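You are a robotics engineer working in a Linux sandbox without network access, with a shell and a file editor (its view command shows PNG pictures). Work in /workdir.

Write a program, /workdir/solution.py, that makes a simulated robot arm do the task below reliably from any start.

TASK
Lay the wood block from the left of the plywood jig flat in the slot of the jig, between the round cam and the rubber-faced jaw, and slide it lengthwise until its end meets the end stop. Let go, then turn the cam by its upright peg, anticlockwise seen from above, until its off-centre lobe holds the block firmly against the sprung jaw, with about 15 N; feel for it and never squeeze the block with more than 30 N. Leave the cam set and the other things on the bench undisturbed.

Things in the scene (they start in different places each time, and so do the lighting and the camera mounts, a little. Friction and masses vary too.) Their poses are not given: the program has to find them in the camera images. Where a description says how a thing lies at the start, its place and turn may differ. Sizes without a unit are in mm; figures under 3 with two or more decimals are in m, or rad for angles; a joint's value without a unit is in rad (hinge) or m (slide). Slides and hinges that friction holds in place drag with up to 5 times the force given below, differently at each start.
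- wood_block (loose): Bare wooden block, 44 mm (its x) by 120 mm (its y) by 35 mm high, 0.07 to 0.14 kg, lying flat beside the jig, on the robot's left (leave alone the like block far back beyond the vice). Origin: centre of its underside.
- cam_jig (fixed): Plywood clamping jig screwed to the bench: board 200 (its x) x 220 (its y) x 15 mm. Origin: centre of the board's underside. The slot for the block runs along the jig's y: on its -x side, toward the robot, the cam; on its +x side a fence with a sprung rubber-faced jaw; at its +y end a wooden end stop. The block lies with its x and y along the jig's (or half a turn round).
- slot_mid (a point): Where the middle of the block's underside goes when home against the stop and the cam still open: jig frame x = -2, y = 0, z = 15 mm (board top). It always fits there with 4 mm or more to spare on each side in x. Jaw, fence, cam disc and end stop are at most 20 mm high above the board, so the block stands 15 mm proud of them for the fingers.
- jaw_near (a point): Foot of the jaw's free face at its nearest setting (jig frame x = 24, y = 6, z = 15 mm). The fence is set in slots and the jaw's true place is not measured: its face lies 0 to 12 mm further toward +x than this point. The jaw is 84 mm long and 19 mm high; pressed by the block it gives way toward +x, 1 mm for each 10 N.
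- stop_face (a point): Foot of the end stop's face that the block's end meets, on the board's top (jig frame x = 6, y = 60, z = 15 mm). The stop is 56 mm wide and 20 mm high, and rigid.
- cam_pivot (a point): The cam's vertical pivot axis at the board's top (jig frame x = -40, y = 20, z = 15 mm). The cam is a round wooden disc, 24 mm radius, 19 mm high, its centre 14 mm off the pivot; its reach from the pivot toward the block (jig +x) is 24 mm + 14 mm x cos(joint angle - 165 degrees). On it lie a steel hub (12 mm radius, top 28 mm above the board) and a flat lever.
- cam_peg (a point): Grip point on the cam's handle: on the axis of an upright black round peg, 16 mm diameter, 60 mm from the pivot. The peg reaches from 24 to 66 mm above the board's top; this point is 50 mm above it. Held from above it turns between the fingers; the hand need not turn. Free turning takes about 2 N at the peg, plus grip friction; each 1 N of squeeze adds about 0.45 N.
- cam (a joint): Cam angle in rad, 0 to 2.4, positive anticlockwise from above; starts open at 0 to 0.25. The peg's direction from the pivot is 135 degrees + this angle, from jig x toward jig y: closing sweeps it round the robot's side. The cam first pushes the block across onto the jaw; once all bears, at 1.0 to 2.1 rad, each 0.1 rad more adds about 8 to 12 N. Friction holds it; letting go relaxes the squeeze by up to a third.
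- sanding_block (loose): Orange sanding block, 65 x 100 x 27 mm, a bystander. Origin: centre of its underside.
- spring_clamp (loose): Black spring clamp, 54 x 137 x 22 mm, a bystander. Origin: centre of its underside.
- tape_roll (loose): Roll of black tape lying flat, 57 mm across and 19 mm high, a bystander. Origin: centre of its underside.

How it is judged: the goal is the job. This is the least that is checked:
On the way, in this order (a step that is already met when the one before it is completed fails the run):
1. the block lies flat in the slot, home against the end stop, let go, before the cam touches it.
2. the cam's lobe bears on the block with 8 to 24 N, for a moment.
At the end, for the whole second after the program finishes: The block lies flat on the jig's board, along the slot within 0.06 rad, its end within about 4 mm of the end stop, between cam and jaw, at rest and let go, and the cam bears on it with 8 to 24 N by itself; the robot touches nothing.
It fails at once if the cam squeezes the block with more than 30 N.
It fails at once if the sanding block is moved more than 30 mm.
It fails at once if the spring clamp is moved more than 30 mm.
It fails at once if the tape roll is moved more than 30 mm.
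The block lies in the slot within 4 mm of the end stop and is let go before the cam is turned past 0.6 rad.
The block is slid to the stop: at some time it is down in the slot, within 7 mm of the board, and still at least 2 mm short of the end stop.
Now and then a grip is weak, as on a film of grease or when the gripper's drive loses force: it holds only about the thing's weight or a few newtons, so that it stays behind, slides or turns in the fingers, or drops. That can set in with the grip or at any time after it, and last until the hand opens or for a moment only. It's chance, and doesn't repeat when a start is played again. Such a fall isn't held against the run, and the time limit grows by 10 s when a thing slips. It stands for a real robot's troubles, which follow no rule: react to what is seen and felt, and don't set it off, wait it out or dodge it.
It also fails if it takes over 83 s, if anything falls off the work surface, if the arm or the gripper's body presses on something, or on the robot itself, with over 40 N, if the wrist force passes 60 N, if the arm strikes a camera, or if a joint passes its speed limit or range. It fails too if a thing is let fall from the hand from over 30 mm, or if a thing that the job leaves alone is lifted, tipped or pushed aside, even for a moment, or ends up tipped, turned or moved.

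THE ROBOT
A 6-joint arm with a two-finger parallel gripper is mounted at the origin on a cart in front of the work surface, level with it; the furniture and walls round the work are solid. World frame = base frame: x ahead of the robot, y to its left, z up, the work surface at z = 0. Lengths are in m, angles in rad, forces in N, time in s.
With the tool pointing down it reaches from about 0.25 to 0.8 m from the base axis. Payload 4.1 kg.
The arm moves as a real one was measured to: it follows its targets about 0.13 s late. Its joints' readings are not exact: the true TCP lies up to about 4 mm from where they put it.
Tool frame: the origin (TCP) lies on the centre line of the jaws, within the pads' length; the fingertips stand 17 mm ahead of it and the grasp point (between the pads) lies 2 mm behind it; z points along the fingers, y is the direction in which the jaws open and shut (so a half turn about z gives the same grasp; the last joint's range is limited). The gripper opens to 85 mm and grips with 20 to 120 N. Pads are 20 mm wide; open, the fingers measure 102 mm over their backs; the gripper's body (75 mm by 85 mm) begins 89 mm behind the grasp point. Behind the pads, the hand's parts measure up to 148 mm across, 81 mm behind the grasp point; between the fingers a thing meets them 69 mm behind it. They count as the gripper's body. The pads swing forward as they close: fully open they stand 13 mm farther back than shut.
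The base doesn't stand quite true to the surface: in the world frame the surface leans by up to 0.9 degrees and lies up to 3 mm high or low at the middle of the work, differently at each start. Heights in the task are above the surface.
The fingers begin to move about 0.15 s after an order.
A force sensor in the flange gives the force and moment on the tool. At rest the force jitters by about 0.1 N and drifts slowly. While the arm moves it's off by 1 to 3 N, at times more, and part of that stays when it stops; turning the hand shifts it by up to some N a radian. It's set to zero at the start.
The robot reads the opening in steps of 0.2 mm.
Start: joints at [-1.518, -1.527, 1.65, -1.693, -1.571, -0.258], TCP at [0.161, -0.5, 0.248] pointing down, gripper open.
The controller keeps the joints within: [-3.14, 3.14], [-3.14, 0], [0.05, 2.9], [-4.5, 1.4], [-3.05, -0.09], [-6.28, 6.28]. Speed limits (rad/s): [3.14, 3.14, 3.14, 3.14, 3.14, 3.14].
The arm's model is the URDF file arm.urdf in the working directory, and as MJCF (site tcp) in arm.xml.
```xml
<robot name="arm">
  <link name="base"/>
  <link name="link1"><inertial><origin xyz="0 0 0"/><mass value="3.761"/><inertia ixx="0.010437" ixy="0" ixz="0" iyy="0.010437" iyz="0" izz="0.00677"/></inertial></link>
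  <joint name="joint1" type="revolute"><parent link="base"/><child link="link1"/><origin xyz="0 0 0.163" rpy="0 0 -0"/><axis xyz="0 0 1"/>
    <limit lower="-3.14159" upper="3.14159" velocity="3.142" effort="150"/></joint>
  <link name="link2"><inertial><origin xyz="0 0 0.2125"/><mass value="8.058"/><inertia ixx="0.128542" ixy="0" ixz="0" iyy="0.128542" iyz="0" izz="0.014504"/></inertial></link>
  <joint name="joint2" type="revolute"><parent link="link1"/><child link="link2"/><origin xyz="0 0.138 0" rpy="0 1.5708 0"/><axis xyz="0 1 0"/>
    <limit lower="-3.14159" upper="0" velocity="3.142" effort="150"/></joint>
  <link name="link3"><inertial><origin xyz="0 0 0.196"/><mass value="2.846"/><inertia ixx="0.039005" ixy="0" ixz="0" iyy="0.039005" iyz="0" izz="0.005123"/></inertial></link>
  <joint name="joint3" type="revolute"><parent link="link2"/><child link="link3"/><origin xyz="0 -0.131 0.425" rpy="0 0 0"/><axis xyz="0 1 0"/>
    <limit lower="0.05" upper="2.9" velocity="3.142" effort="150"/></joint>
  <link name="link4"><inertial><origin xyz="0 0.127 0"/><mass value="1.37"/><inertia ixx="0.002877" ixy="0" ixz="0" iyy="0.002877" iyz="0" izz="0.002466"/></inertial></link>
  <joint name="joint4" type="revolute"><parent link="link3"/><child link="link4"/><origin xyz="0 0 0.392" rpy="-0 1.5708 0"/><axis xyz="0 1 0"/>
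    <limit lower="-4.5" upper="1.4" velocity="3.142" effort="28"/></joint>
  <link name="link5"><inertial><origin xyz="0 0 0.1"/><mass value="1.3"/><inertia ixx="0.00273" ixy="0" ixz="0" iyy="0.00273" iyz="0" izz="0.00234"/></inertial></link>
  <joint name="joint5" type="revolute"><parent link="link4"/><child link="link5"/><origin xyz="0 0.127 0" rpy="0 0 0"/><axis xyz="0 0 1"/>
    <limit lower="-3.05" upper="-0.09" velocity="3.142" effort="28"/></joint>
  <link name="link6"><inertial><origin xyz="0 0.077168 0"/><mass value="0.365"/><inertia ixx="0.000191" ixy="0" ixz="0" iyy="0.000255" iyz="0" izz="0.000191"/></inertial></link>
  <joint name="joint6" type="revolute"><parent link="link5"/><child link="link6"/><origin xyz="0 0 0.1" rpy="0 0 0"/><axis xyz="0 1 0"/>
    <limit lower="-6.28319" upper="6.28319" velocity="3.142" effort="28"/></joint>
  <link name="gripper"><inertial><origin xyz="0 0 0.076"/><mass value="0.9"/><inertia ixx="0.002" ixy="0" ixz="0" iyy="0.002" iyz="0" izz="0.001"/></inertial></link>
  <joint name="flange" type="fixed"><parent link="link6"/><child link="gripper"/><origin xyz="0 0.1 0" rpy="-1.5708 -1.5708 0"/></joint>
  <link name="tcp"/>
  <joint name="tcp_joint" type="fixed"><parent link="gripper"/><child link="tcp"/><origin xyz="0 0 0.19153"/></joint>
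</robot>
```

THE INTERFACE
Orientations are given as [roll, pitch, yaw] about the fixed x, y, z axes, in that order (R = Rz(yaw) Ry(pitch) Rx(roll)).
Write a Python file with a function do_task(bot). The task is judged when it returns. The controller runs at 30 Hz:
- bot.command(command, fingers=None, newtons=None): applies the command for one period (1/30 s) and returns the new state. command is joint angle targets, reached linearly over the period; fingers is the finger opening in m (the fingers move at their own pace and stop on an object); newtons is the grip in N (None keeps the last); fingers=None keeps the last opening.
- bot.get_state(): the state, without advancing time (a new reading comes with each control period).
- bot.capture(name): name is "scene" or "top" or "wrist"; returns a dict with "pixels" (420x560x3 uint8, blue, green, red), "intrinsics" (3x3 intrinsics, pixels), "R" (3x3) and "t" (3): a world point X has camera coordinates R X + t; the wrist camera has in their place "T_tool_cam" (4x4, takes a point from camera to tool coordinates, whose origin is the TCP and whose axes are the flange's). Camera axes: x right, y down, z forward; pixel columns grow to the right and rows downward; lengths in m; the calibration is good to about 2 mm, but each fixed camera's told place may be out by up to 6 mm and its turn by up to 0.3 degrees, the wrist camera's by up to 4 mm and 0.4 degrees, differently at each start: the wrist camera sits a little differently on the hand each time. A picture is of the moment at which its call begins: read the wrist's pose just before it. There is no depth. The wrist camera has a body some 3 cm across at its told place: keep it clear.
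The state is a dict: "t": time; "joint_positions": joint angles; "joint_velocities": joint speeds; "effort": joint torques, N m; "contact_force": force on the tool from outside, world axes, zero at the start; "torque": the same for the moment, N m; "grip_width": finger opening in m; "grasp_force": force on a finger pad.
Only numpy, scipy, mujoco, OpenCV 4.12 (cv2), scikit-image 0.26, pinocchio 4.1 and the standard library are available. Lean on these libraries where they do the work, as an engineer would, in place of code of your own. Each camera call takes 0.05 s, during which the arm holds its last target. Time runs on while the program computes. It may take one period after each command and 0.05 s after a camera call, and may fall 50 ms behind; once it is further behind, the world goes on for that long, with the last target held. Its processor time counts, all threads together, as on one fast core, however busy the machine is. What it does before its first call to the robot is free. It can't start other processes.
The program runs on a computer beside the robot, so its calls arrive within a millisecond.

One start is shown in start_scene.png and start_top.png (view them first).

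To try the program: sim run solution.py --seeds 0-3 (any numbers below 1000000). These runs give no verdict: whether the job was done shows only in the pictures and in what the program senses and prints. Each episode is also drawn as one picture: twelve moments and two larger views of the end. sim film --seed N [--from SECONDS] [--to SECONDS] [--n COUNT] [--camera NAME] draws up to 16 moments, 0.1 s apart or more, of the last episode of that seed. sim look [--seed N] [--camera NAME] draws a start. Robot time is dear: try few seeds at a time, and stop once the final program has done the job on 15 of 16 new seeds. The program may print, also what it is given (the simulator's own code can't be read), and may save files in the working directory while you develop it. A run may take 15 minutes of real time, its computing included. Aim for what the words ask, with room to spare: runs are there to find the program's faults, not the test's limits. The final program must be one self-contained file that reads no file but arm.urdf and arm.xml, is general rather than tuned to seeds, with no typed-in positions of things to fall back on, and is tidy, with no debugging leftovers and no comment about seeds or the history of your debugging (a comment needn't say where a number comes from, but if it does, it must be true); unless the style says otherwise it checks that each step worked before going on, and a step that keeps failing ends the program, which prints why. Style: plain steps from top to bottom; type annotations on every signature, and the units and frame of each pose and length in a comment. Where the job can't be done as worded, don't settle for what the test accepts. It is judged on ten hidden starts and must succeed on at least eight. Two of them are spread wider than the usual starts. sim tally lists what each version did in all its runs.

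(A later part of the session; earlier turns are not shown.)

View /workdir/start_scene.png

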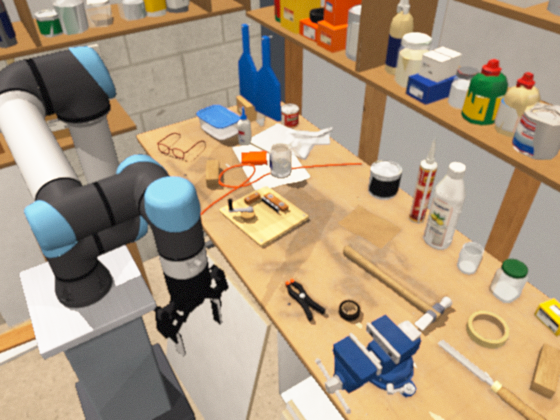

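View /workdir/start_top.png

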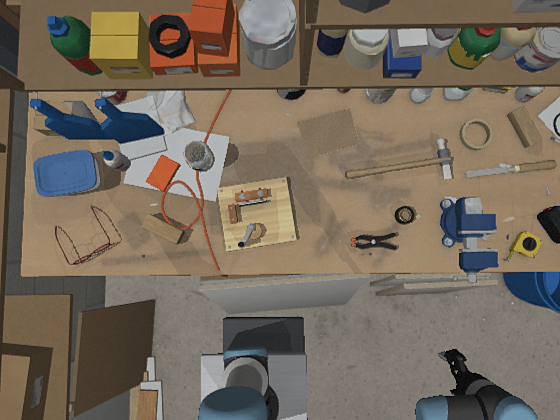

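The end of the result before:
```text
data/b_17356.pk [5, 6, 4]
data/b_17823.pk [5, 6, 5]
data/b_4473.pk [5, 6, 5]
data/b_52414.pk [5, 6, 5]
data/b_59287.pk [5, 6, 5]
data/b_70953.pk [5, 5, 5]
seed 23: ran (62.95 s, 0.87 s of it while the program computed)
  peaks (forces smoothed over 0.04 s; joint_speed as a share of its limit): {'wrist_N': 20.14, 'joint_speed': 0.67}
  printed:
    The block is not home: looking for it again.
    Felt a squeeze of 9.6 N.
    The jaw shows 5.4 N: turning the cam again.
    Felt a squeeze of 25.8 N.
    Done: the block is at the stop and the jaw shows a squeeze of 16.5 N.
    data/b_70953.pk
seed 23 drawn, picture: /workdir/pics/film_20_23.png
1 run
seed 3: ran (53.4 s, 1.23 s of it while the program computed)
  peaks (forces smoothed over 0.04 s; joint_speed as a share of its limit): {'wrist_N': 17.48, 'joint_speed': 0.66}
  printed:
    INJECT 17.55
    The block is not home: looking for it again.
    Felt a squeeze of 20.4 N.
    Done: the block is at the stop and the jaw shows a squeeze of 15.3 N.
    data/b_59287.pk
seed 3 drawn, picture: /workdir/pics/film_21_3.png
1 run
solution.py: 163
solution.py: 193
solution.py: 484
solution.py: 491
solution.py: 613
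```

```bash
cd /workdir; python3 -c "
exec(open('dev/ld.py').read())
b=load(70953);print([round(s['time'],1) for s in b['shots']]);trace(b,13.6,17.5,4);sheet(b,[4,5,6,7,8,9])
"
```

View /workdir/m.png

```bash
cd /workdir; sed -n '1,/^# -* finding things/p' solution.py; awk 'length>110{print FNR": "$0}' solution.py
```

```text
[0.0, 3.2, 5.1, 7.0, 9.4, 17.2, 19.1, 20.5, 36.3, 49.6, 61.6]
13.62 [-102.42  414.4    38.39] [-102.42  414.4    36.08] [-12.29  -6.04  -0.13] 60.1 0.0
13.75 [-102.46  414.37   36.4 ] [-102.42  414.4    36.08] [-12.32  -6.07  -0.2 ] 60.1 0.0
13.88 [-102.44  414.38   36.1 ] [-102.42  414.4    36.08] [-16.09  -8.78  11.99] 44.3 10.7
14.02 [-102.29  414.49   36.43] [-102.42  414.4    36.08] [-13.39  -6.72   3.26] 42.8 32.4
14.15 [-102.59  414.3    37.46] [-102.42  414.4    46.31] [-12.6   -5.7   -1.96] 43.2 29.1
14.28 [-102.7   414.25   50.82] [-102.42  414.4    73.76] [-11.97  -6.09  -1.68] 39.6 0.0
14.42 [-102.23  414.53   78.33] [-102.42  414.4    91.37] [-12.23  -6.35   1.35] 7.4 0.0
14.55 [-102.12  414.62   90.3 ] [-102.42  414.4    91.37] [-12.39  -5.9   -0.09] 6.0 0.0
14.68 [-102.38  414.43   91.29] [-102.42  414.4    91.37] [-12.58  -5.93  -0.27] 25.9 0.0
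14.82 [-102.41  414.4    91.36] [-102.42  414.4    91.37] [-12.38  -5.91  -0.27] 45.9 0.0
14.95 [-102.42  414.4    91.37] [-102.42  414.4    91.37] [-12.33  -5.75  -0.57] 51.0 0.0
15.08 [-102.48  414.35   91.72] [-102.42  414.39   96.24] [-12.17  -5.94  -0.87] 51.0 0.0
15.22 [-102.55  414.3    98.89] [-102.43  414.39  110.13] [-12.54  -5.9   -0.83] 51.0 0.0
15.35 [-102.31  414.48  110.68] [-102.42  414.4   115.  ] [-12.37  -5.96   0.39] 51.0 0.0
15.48 [-102.46  414.4   115.01] [-103.08  414.18  117.93] [-12.65  -5.74  -0.1 ] 52.5 0.0
15.62 [-103.48  414.02  119.28] [-105.01  413.56  126.52] [-12.88  -5.59  -0.86] 72.0 0.0
15.75 [-105.55  413.34  128.59] [-108.06  412.57  140.15] [-12.88  -4.87  -0.11] 85.0 0.0
15.88 [-108.68  412.34  142.74] [-112.03  411.28  157.85] [-12.72  -3.62   0.03] 85.0 0.0
16.02 [-112.68  411.07  160.78] [-116.63  409.79  178.37] [-12.6   -1.74  -0.6 ] 85.0 0.0
16.15 [-117.25  409.61  181.43] [-121.54  408.2   200.26] [-11.64  -0.73  -0.77] 85.0 0.0
16.28 [-122.1   408.05  203.23] [-126.4   406.62  221.94] [-11.65   0.81  -0.93] 85.0 0.0
16.42 [-126.88  406.52  224.62] [-130.87  405.17  241.89] [-10.86   2.02  -0.4 ] 85.0 0.0
16.55 [-131.23  405.11  244.08] [-134.64  403.95  258.69] [-8.41  3.06 -0.57] 85.0 0.0
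16.68 [-134.86  403.93  260.22] [-137.44  403.04  271.13] [-7.81  3.42 -0.86] 85.0 0.0
16.82 [-137.5   403.07  271.9 ] [-139.05  402.52  278.35] [-5.79  3.89 -0.33] 85.0 0.0
16.95 [-138.94  402.59  278.3 ] [-139.42  402.4   280.  ] [-6.61  3.74  0.21] 85.0 0.0
17.08 [-139.34  402.43  279.86] [-139.42  402.4   280.  ] [-5.81  3.71 -0.6 ] 85.0 0.0
17.22 [-139.41  402.41  279.99] [-139.42  402.4   280.  ] [-5.73  3.71 -0.43] 85.0 0.0
```

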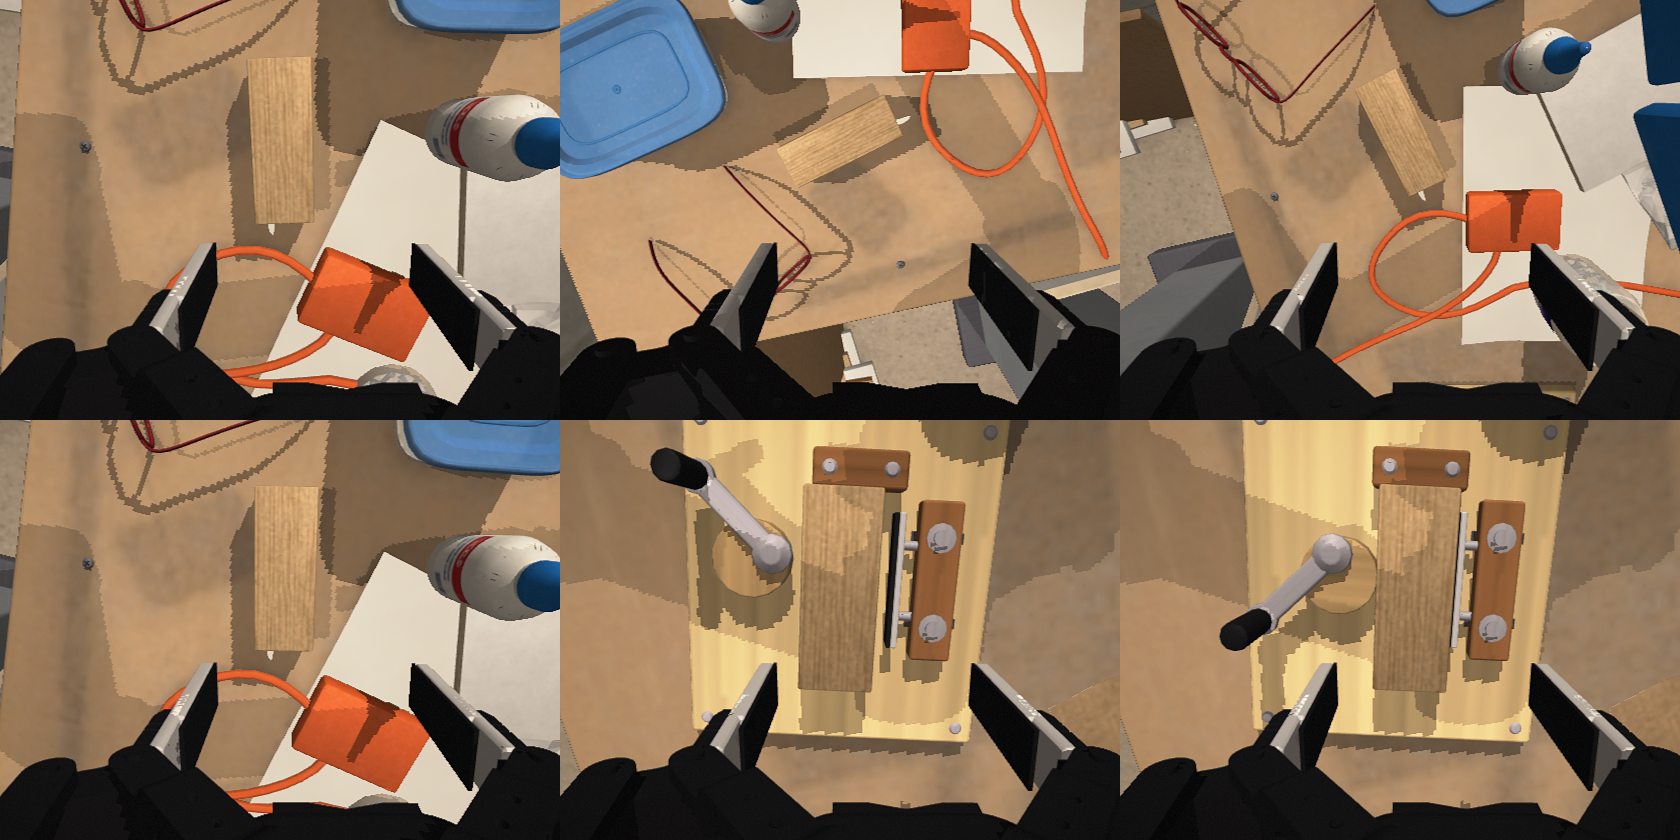

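```text
"""Lay the wood block in the jig, slide it to the end stop and clamp it with the cam.

Units are m, rad, N and s. A pose is a 4x4 matrix taking points from the thing's frame to the
frame named beside it. "World" is the robot's base frame and "jig" the frame of the jig's board.
"""
from dataclasses import dataclass, replace
from typing import Any, Callable, Optional

import cv2
import mujoco
import numpy as np
from scipy.ndimage import gaussian_filter1d, map_coordinates
from scipy.optimize import least_squares
from scipy.spatial.transform import Rotation

Array = np.ndarray
Scored = tuple[float, Array]  # how well a shape fits a picture (0 to 1), and its pose
Size = tuple[float, float]  # of a rectangle along its x and y (m)
Box = tuple[float, float, float, float]  # x from, x to, y from, y to (m)

cv2.setNumThreads(1)

PERIOD = 1 / 30  # s, one control step
QUARTER = np.pi / 2  # rad

# The jig: m and rad, jig frame.
BOARD_SIZE = (0.200, 0.220)
BOARD_TOP = 0.015
STOP_Y = 0.060
JAW_NEAREST_X = 0.024
JAW_TOP = BOARD_TOP + 0.019
JAW_STIFFNESS = 10e3  # N/m
PIVOT = np.array([-0.040, 0.020])
CAM_RADIUS, CAM_OFFSET, CAM_PEAK = 0.024, 0.014, np.radians(165)
PEG_ARM, PEG_BEARING, PEG_GRIP_Z = 0.060, np.radians(135), BOARD_TOP + 0.050
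PEG_FORCE_PER_SQUEEZE = 0.45  # N at the peg for each N on the block
# Measured in wrist pictures: the screw heads of board and stop, the lever and the jaw.
SCREWS = np.array([[0.088, 0.098, 0.016], [0.088, -0.098, 0.016], [-0.088, -0.098, 0.016],
                   [-0.088, 0.098, 0.016], [-0.008, 0.071, 0.0355], [0.028, 0.071, 0.0355]])
LEVER_TOP = 0.040
JAW_THICKNESS = 0.008

# The block and how it is held: m.
BLOCK_WIDTH, BLOCK_LENGTH, BLOCK_HEIGHT = 0.044, 0.120, 0.035
BROAD_FACE, NARROW_FACE = (BLOCK_WIDTH, BLOCK_LENGTH), (BLOCK_HEIGHT, BLOCK_LENGTH)
GRIP_SHIFT = -0.006  # along the block from its middle: keeps the finger clear of the cam's hub
GRIP_DEPTH = 0.0115  # fingertips below the block's top
FINGERTIP = 0.017  # fingertips ahead of the TCP, tool frame, fingers nearly shut
PAD_SETBACK = 0.002  # how much farther back they stand at the block's width
TCP_ABOVE_TOP = FINGERTIP - PAD_SETBACK - GRIP_DEPTH  # with the block held
FULL_OPENING = 0.085

# Heights of the TCP: m, jig frame.
SEARCH_Z, SURVEY_Z, CARRY_Z, INSPECT_Z = 0.280, 0.200, 0.165, 0.115
SHELF_LIMIT_X = 0.745  # m, world: with the TCP farther out, the wrist would meet the wall shelf

# The squeeze on the block: N.
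SQUEEZE_WANTED = 15.0
SQUEEZE_ACCEPTED = (10.5, 20.0)  # with the cam let go
SQUEEZE_WHILE_TURNING = 23.0  # letting go relaxes it by up to a third
JAW_SHARE = 0.85  # of the lobe's advance the jaw takes this much, the contacts' give the rest

DOWN, TOWARD_STOP = np.array([0.0, 0.0, -1.0]), np.array([0.0, 1.0, 0.0])  # jig frame


class StepFailed(Exception):
    """A step could not be done; the message says why."""


# ---------------------------------------------------------------- geometry

def pose(xyz: Any, rotvec: Any = (0.0, 0.0, 0.0)) -> Array:
    """Pose from a position (m) and a rotation vector (rad)."""
    result = np.eye(4)
    result[:3, :3] = Rotation.from_rotvec(rotvec).as_matrix()
    result[:3, 3] = xyz
    return result


def hand_down(x: float, y: float, z: float, yaw: float) -> Array:
    """Tool pose pointing down: TCP at x, y, z (m), camera side toward yaw (rad)."""
    return pose((x, y, z), (0, 0, yaw)) @ pose((0, 0, 0), (np.pi, 0, 0))


def apply(transform: Array, points: Array) -> Array:
    """Points (m, last axis xyz) taken through a pose."""
    return points @ transform[:3, :3].T + transform[:3, 3]


def yaw_of(transform: Array) -> float:
    """Heading of a pose's x axis (rad)."""
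    return float(np.arctan2(transform[1, 0], transform[0, 0]))


def cam_reach_x(angle: float) -> float:
    """Jig x (m) of the cam's edge nearest the block, at a cam angle (rad)."""
    return PIVOT[0] + CAM_RADIUS + CAM_OFFSET * np.cos(angle - CAM_PEAK)


def cam_angle_at(reach_x: float) -> float:
    """Cam angle (rad) at which its edge nearest the block stands at a jig x (m)."""
    return CAM_PEAK - np.arccos(np.clip((reach_x - PIVOT[0] - CAM_RADIUS) / CAM_OFFSET, -1, 1))


def hand_at_peg(angle: float) -> Array:
    """Tool pose (jig frame) on the peg at a cam angle (rad), pads facing along the peg's path."""
    bearing = PEG_BEARING + angle
    x, y = PIVOT + PEG_ARM * np.array([np.cos(bearing), np.sin(bearing)])
    return hand_down(x, y, PEG_GRIP_Z, bearing - np.pi)


def at_height(tool: Array, z: float) -> Array:
    """The same tool pose with its TCP at height z (m)."""
    return pose((0, 0, z - tool[2, 3])) @ tool


def camera_over(x: float, y: float, z: float, yaw: float) -> Array:
    """Tool pose pointing down, TCP at height z (m), that sees x, y (m) from nearly straight above."""
    return hand_down(x, y, z, yaw) @ pose((-0.037, 0.012, 0))


# ---------------------------------------------------------------- pictures

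@dataclass
class View:
    """A picture with its camera; `camera` is the camera's pose in the arm's working frame."""
    colour: Array  # per pixel: warmth, yellowness (log ratios, blind to shadow), log brightness
    intrinsics: Array
    camera: Array

    def project(self, points: Array) -> Array:
        """Pixels (column, row) of points (m, working frame)."""
        rays = apply(np.linalg.inv(self.camera), points) @ self.intrinsics.T
        return rays[..., :2] / rays[..., 2:]

    def sample(self, points: Array) -> Array:
        """The colour channels at points (m, working frame)."""
        where = np.moveaxis(self.project(points)[..., ::-1], -1, 0)
        return np.stack([map_coordinates(self.colour[..., i], where, order=1, mode="nearest")
                         for i in range(3)], axis=-1)

    def plan(self, z: float, box: Box, step: float) -> Array:
        """The picture laid onto the plane at height z (m): columns run along x, rows along y."""
        grid = np.array([[step, 0, box[0]], [0, step, box[2]], [0, 0, z], [0, 0, 1]])
        homography = self.intrinsics @ np.linalg.inv(self.camera)[:3] @ grid
        size = (int((box[1] - box[0]) / step), int((box[3] - box[2]) / step))
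        return cv2.warpPerspective(self.colour, homography, size, borderMode=cv2.BORDER_REPLICATE,
                                   flags=cv2.INTER_LINEAR | cv2.WARP_INVERSE_MAP)


def colour_channels(pixels: Array) -> Array:
    """Warmth, yellowness and log brightness of a blue-green-red picture."""
    logs = np.log(cv2.GaussianBlur(pixels.astype(np.float32), (0, 0), 0.6) + 4)
    return cv2.transform(logs, np.float32([[-1, 0, 1], [-0.8, 2, -1.2], [1 / 3, 1 / 3, 1 / 3]]))


EDGE_WEIGHTS = np.float32([1.0, 2.0, 0.35])  # how much each colour channel counts in an edge


def plain_wood(plan: Array) -> Array:
    """Where a plan view has the even colour of pale bare wood."""
    warmth, yellowness = plan[..., 0], plan[..., 1]
    even = cv2.morphologyEx(np.ascontiguousarray(warmth), cv2.MORPH_GRADIENT, np.ones((3, 3), np.uint8)) < 0.06
    return even & (warmth > 0.2) & (warmth < 0.7) & (yellowness > -0.06) & (yellowness < 0.15)


def find_rectangles(view: View, z: float, box: Box, size: Size, yaws: Array,
                    step: float, filled_with: Optional[Callable[[Array], Array]] = None) -> list[Scored]:
    """Distinct level rectangles of a size (m) at height z (m), best first; poses in the working frame.

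    Each needs edges along all four sides and, if given, an inside that `filled_with` accepts.
    """
    plan = cv2.GaussianBlur(view.plan(z, box, step), (0, 0), 0.7)
    dx, dy = (cv2.Sobel(plan * EDGE_WEIGHTS, -1, *order, scale=1 / 8) for order in ((1, 0), (0, 1)))
    filled = None if filled_with is None else filled_with(plan).astype(np.float32)
    xx, yy, xy = (dx * dx).sum(2), (dy * dy).sum(2), (dx * dy).sum(2)
    energy = xx + yy + 0.012 ** 2
    cos_twice, sin_twice = (xx - yy) / energy, 2 * xy / energy
    rows, columns = energy.shape
    side = int(np.hypot(rows, columns))
    half_x, half_y = (round(length / step / 2) for length in size)
    found = []
    for yaw in yaws:
        turn = cv2.getRotationMatrix2D((columns / 2, rows / 2), np.degrees(yaw), 1)
        turn[:, 2] += ((side - columns) / 2, (side - rows) / 2)
        facing = cv2.addWeighted(cos_twice, np.cos(2 * yaw), sin_twice, np.sin(2 * yaw), 0)
        facing = cv2.warpAffine(facing, turn, (side, side))
        flanks = cv2.blur(np.maximum(facing, 0) ** 2, (1, 2 * half_y - 1)) + 0.05
        ends = cv2.blur(np.minimum(facing, 0) ** 2, (2 * half_x - 1, 1)) + 0.05
        support = (np.roll(flanks, half_x, 1) * np.roll(flanks, -half_x, 1)
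                   * np.roll(ends, half_y, 0) * np.roll(ends, -half_y, 0))
        if filled is not None:
            support *= cv2.blur(cv2.warpAffine(filled, turn, (side, side)), (2 * half_x - 7, 2 * half_y - 7)) ** 8
        _, best, _, where = cv2.minMaxLoc(support)
        x, y = cv2.invertAffineTransform(turn) @ (*where, 1) * step + (box[0], box[2])
        found.append((best ** 0.25, pose((x, y, z), (0, 0, yaw))))
    return distinct(found)


def distinct(found: list[Scored]) -> list[Scored]:
    """Scored poses, best first, without those within 25 mm of a better one."""
    kept: list[Scored] = []
    for score, where in sorted(found, key=lambda item: -item[0]):
        if all(np.linalg.norm(where[:2, 3] - other[:2, 3]) > 0.025 for _, other in kept):
            kept.append((score, where))
    return kept


def grey_spots(view: View) -> Array:
    """Pixel centres of the small round grey spots on wood: the screw heads."""
    warmth = np.ascontiguousarray(view.colour[..., 0])
    around = cv2.morphologyEx(warmth, cv2.MORPH_CLOSE, np.ones((17, 17), np.uint8))
    core = cv2.erode(warmth, np.ones((7, 7), np.uint8))
    mask = (warmth < (around + core) / 2) & (around - warmth > 0.09)
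    _, _, stats, centres = cv2.connectedComponentsWithStats(mask.astype(np.uint8))
    width, height, area = stats[:, 2], stats[:, 3], stats[:, 4]
    is_round = (np.abs(np.log(width / height)) < 0.3) & (area > 0.62 * width * height)
    return centres[is_round & (area > 25) & (area < 300)]


def match_screws(view: View, jig: Array) -> tuple[Array, Array]:
    """Screws (m, jig frame) and their pixels, given the jig's rough pose (working frame)."""
    spots, expected = grey_spots(view), view.project(apply(jig, SCREWS))
    best = (SCREWS[:0], spots[:0])
    for shift in (spots[:, None] - expected).reshape(-1, 2):
        if np.linalg.norm(shift) < 45:
            distance = np.linalg.norm(spots - (expected + shift)[:, None], axis=2)
            seen = distance.min(1) < 9
            if seen.sum() > len(best[0]):
                best = (SCREWS[seen], spots[distance.argmin(1)[seen]])
    return best


def fit_jig(views: list[View], rough: Array) -> Optional[tuple[Array, Array]]:
    """The jig's pose (world) and the wrist camera's true pose in its told frame; None if they don't fit."""
    matches = [match_screws(view, rough) for view in views]
    if min(len(screws) for screws, _ in matches) < 3:
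        return None

    def misfit(p: Array) -> Array:
        jig, mount = rough @ pose(p[:3], p[3:6]), pose(p[6:9], p[9:])
        pixels = [replace(view, camera=view.camera @ mount).project(apply(jig, screws)) - spots
                  for view, (screws, spots) in zip(views, matches)]
        return np.r_[np.concatenate(pixels).ravel(), p[6:9] / 0.015, p[9:] / 0.025]

    fit = least_squares(misfit, np.zeros(12), x_scale=0.001, loss="soft_l1", f_scale=0.4, max_nfev=40)
    if np.percentile(np.abs(fit.fun[:-6]), 80) > 1.0:
        return None
    return rough @ pose(fit.x[:3], fit.x[3:6]), pose(fit.x[6:9], fit.x[9:])


def peak(places: Array, values: Array) -> float:
    """Where evenly spaced values are highest, between samples by a parabola."""
    i = int(np.clip(np.argmax(values), 1, len(values) - 2))
    before, at, after = values[i - 1:i + 2]
    shift = np.clip(0.5 * (after - before) / max(2 * at - before - after, 1e-9), -1, 1)
    return float(places[i] + shift * (places[1] - places[0]))


def see_cam_angle(view: View) -> float:
    """The cam's angle (rad), from the bearing of its grey lever; the view is in the jig frame."""
    angles = np.arange(-0.5, 2.9, 0.01)
    along, across = np.meshgrid(np.linspace(0.026, 0.046, 11), np.linspace(-0.008, 0.008, 17))
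    flat = complex(*PIVOT) + np.exp(1j * (PEG_BEARING + angles))[:, None, None] * (along + 1j * across)
    warmth = view.sample(np.stack([flat.real, flat.imag, np.full(flat.shape, LEVER_TOP)], -1))[..., 0]
    wood = np.clip(warmth - np.percentile(warmth, 2), 0.08, 0.2).mean((1, 2))
    return peak(angles, -gaussian_filter1d(wood, 4))


def see_jaw(view: View) -> tuple[float, float]:
    """Jig x (m) of the jaw's face, and how far (m) the jaw's back is from the fence's back."""
    xs = JAW_NEAREST_X + np.arange(0, 0.064, 0.0001)
    x, y = np.meshgrid(xs, np.linspace(-0.009, 0.021, 60))  # between the guide rods and the bolts
    warmth = view.sample(np.stack([x, y, np.full(x.shape, JAW_TOP)], -1))[..., 0].mean(0)
    rise = gaussian_filter1d(warmth, 4, order=1, mode="nearest")
    grey = xs[np.argmin(gaussian_filter1d(warmth, 20, mode="nearest")[xs < JAW_NEAREST_X + 0.024])]
    behind = (xs > grey) & (xs < grey + 0.007)
    back = peak(xs[behind], rise[behind])
    beyond = xs > back + 0.020
    return back - JAW_THICKNESS, peak(xs[beyond], -rise[beyond]) - back


def fit_face(view: View, rough: Array, size: Size) -> tuple[Array, float]:
    """Pose (jig frame) of a level face of the block seen from above, and the share of its outline found."""
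    # Stretches of the outline: middle (m) and outward normal, in the face's frame.
    middles = np.array([(s * size[0] / 2, y, 0) for s in (-1, 1) for y in np.linspace(-0.048, 0.048, 7)]
                       + [(x, s * size[1] / 2, 0) for s in (-1, 1) for x in np.linspace(-0.010, 0.010, 3)])
    normals = np.array([(s, 0, 0) for s in (-1, 1) for _ in range(7)]
                       + [(0, s, 0) for s in (-1, 1) for _ in range(3)])
    tangents = np.cross((0, 0, 1), normals)
    along = np.linspace(-0.006, 0.006, 15)
    top, share = rough, 0.0
    for reach in (0.005, 0.003, 0.003):
        offsets = np.arange(-reach, reach, 0.00025)
        points = (middles[:, None, None] + offsets[:, None, None] * normals[:, None, None]
                  + along[:, None] * tangents[:, None, None])
        profiles = view.sample(apply(top, points)).mean(2) * EDGE_WEIGHTS
        strength = np.linalg.norm(gaussian_filter1d(profiles, 2, axis=1, order=1, mode="nearest"), axis=2)
        # A clear edge close by counts for more than a stronger one of a neighbour farther off.
        merit = strength / (strength + 0.01) * np.exp(-(offsets / reach) ** 2)
        edges = middles + normals * np.array([peak(offsets, row) for row in merit])[:, None]
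        pixels = view.project(apply(top, edges))
        across = view.project(apply(top, edges + 0.001 * tangents)) - pixels
        across = across[:, ::-1] * (1, -1) / np.linalg.norm(across, axis=1, keepdims=True)

        def misfit(p: Array) -> Array:
            outline = view.project(apply(top @ pose(p[:3], (0, 0, p[3])), middles))
            return ((outline - pixels) * across).sum(1)

        fit = least_squares(misfit, np.zeros(4), x_scale=0.001, loss="soft_l1", f_scale=0.5, max_nfev=30)
        top = top @ pose(fit.x[:3], (0, 0, fit.x[3]))
        share = float(np.mean((np.abs(fit.fun) < 1.5) & (strength.max(1) > 0.008)))
    return top, share


def grain(view: View, top: Array) -> float:
    """Contrast of the fine lengthwise stripes on a face (pose in the jig frame); plywood has next to none."""
    x, y = np.meshgrid(np.linspace(-0.013, 0.013, 53), np.linspace(-0.048, 0.048, 96))
    brightness = view.sample(apply(top, np.stack([x, y, np.zeros(x.shape)], -1)))[..., 2]
    strips = brightness.reshape(12, 8, -1).mean(1)
    return float(np.median(np.abs(strips - gaussian_filter1d(strips, 3, axis=1, mode="nearest"))))


@dataclass
class Sighting:
    """The block as seen from above."""
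    top: Array  # pose of its upper face, jig frame, y along its length
    outline: float  # share of that face's outline that fits a level block (0 to 1)


def see_block_near(view: View, guess: Array, faces: tuple[Size, ...]) -> Optional[Sighting]:
    """The block, if it is seen with one of these faces up close to a guessed top (jig frame)."""
    x, y, z = guess[:3, 3]
    nearby, yaws = (x - 0.1, x + 0.1, y - 0.1, y + 0.1), yaw_of(guess) + np.arange(-0.3, 0.31, 0.03)
    sightings = []
    for face in faces:
        score, rough = find_rectangles(view, z, nearby, face, yaws, 0.002, plain_wood)[0]
        top, outline = fit_face(view, rough, face)
        if score > 0.3 and outline >= 0.5 and grain(view, top) > 0.0055 and 0.02 < top[2, 3] < 0.10:
            sightings.append(Sighting(top, outline))
    return max(sightings, key=lambda sighting: sighting.outline, default=None)


# ---------------------------------------------------------------- the arm

class Arm:
    """Moves the tool and reads the sensors, all in a working frame: first world, then jig."""

    def __init__(self, bot: Any) -> None:
        self.model = mujoco.MjModel.from_xml_path("arm.xml")
        self.data = mujoco.MjData(self.model)
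        self.bot = bot
        self.frame = np.eye(4)  # the working frame's pose, world
        self.mount = np.eye(4)  # the wrist camera's true pose in its told frame
        self.state = bot.get_state()
        self.joints = np.array(self.state["joint_positions"])  # rad, last targets
        self.target = self.forward(self.joints)  # last tool target, working frame
        self.swing = np.zeros((2, 6))  # the sensor's offset per cosine and sine of the hand's yaw
        self.zero = np.zeros(6)  # its reading with nothing touched

    def forward(self, joints: Array) -> Array:
        """Tool pose (world) at joint angles (rad)."""
        self.data.qpos[:] = joints
        mujoco.mj_kinematics(self.model, self.data)
        tool = np.eye(4)
        tool[:3, :3], tool[:3, 3] = self.data.site_xmat[0].reshape(3, 3), self.data.site_xpos[0]
        return tool

    def inverse(self, tool: Array) -> Array:
        """Joint angles (rad) near the last targets that give a tool pose (world)."""
        joints, jacobian = self.joints.copy(), np.zeros((6, 6))
        for _ in range(20):
            now = self.forward(joints)
            error = np.r_[tool[:3, 3] - now[:3, 3], cv2.Rodrigues(tool[:3, :3] @ now[:3, :3].T)[0].ravel()]
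            if np.abs(error).max() < 1e-5:
                break
            mujoco.mj_comPos(self.model, self.data)
            mujoco.mj_jacSite(self.model, self.data, jacobian[:3], jacobian[3:], 0)
            joints += np.linalg.solve(jacobian, error)
        low, high = self.model.jnt_range.T
        if np.abs(joints - self.joints).max() > 3.0 * PERIOD or (joints < low).any() or (joints > high).any():
            raise StepFailed("the path leaves the arm's reach")
        return joints

    def work_in(self, frame: Array) -> None:
        """Take a pose (world) as the working frame."""
        self.target = np.linalg.inv(frame) @ self.frame @ self.target
        self.frame = frame

    def can_reach(self, point: Array) -> bool:
        """Whether the hand can work over a point (m, working frame)."""
        x, y, _ = apply(self.frame, point)
        return x < SHELF_LIMIT_X - 0.015 and 0.28 < np.hypot(x, y) < 0.85

    def tool(self) -> Array:
        """Measured tool pose, working frame."""
        return np.linalg.inv(self.frame) @ self.forward(self.state["joint_positions"])

    def heading(self) -> Array:
        """Cosine and sine of the hand's yaw, world."""
        return self.forward(self.state["joint_positions"])[:2, 0]

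    def reading(self) -> Array:
        """Force (N) and moment (N m) on the tool, world, less the offset that turns with the hand."""
        return np.r_[self.state["contact_force"], self.state["torque"]] - self.heading() @ self.swing

    def force(self) -> Array:
        """Force on the tool (N) since the last tare, working frame."""
        return (self.reading() - self.zero)[:3] @ self.frame[:3, :3]

    def moment(self) -> Array:
        """Moment on the tool (N m) since the last tare, working frame."""
        return (self.reading() - self.zero)[3:] @ self.frame[:3, :3]

    def step(self, target: Array) -> None:
        """Send a tool target (working frame) for one control period."""
        in_world = self.frame @ target
        if in_world[0, 3] > SHELF_LIMIT_X:
            raise StepFailed("the path runs too near the shelf")
        self.joints, self.target = self.inverse(in_world), target
        self.state = self.bot.command(self.joints)

    def wait(self, seconds: float) -> None:
        """Hold the target."""
        for _ in range(round(seconds / PERIOD)):
            self.step(self.target)

    def tare(self) -> None:
        """Let the arm settle, then take the force sensor's reading as zero."""
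        self.wait(0.15)
        readings = []
        for _ in range(5):
            self.step(self.target)
            readings.append(self.reading())
        self.zero = np.mean(readings, axis=0)

    def order_fingers(self, opening: float, newtons: Optional[float] = None) -> None:
        """Start the fingers toward an opening (m)."""
        self.state = self.bot.command(self.joints, fingers=opening, newtons=newtons)

    def set_fingers(self, opening: float, newtons: Optional[float] = None) -> None:
        """Move the fingers toward an opening (m) and wait until they come to rest."""
        self.order_fingers(opening, newtons)
        self.wait(0.2)
        widths = []
        while len(widths) < 5 or (np.ptp(widths[-4:]) > 0.0003 and len(widths) < 60):
            self.step(self.target)
            widths.append(self.state["grip_width"])

    def move(self, goal: Array, until: Optional[Callable[[], bool]] = None) -> bool:
        """Go straight to a tool pose (working frame); True if `until` cut the move short."""
        start = self.target
        shift = goal[:3, 3] - start[:3, 3]
        turn = Rotation.from_matrix(goal[:3, :3] @ start[:3, :3].T).as_rotvec()
        distance, angle = np.linalg.norm(shift), np.linalg.norm(turn)
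        seconds = max(distance / 0.27, 2.0 * np.sqrt(distance), angle / 1.3, 0.6 * np.sqrt(angle), 0.2)
        for t in np.linspace(0, 1, int(seconds / PERIOD) + 2)[1:]:
            done = (1 - np.cos(np.pi * t)) / 2
            target = pose(start[:3, 3] + done * shift, done * turn)
            target[:3, :3] = target[:3, :3] @ start[:3, :3]
            self.step(target)
            if until is not None and until():
                return True
        return False

    def feel(self, direction: Array, distance: float, speed: float, newtons: float,
             until: Optional[Callable[[], bool]] = None) -> Optional[Array]:
        """Creep (m, m/s) along a direction until resisted; the TCP there (m, working frame), or None."""
        for _ in range(round(distance / speed / PERIOD)):
            self.step(pose(direction * speed * PERIOD) @ self.target)
            if until is not None and until():
                break
            if -self.force() @ direction > newtons:
                touched = self.tool()[:3, 3]
                self.step(pose(direction * ((touched - self.target[:3, 3]) @ direction)) @ self.target)
                return touched
        return None

    def look(self) -> View:
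        """A wrist picture, taken at rest."""
        self.wait(0.3)
        tool = self.tool()
        shot = self.bot.capture("wrist")
        return View(colour_channels(shot["pixels"]), shot["intrinsics"], tool @ shot["T_tool_cam"] @ self.mount)

    def look_from_top(self) -> View:
        """A picture from the fixed camera over the bench."""
        shot = self.bot.capture("top")
        to_camera = np.eye(4)
        to_camera[:3, :3], to_camera[:3, 3] = shot["R"], shot["t"]
        return View(colour_channels(shot["pixels"]), shot["intrinsics"], np.linalg.inv(to_camera @ self.frame))


# ---------------------------------------------------------------- finding things
163:     even = cv2.morphologyEx(np.ascontiguousarray(warmth), cv2.MORPH_GRADIENT, np.ones((3, 3), np.uint8)) < 0.06
193:             support *= cv2.blur(cv2.warpAffine(filled, turn, (side, side)), (2 * half_x - 7, 2 * half_y - 7)) ** 8
484:         return View(colour_channels(shot["pixels"]), shot["intrinsics"], tool @ shot["T_tool_cam"] @ self.mount)
491:         return View(colour_channels(shot["pixels"]), shot["intrinsics"], np.linalg.inv(to_camera @ self.frame))
613:     for goal in (at_height(arm.target, CARRY_Z), at_height(seat, CARRY_Z), at_height(seat, seat[2, 3] + hover)):
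```

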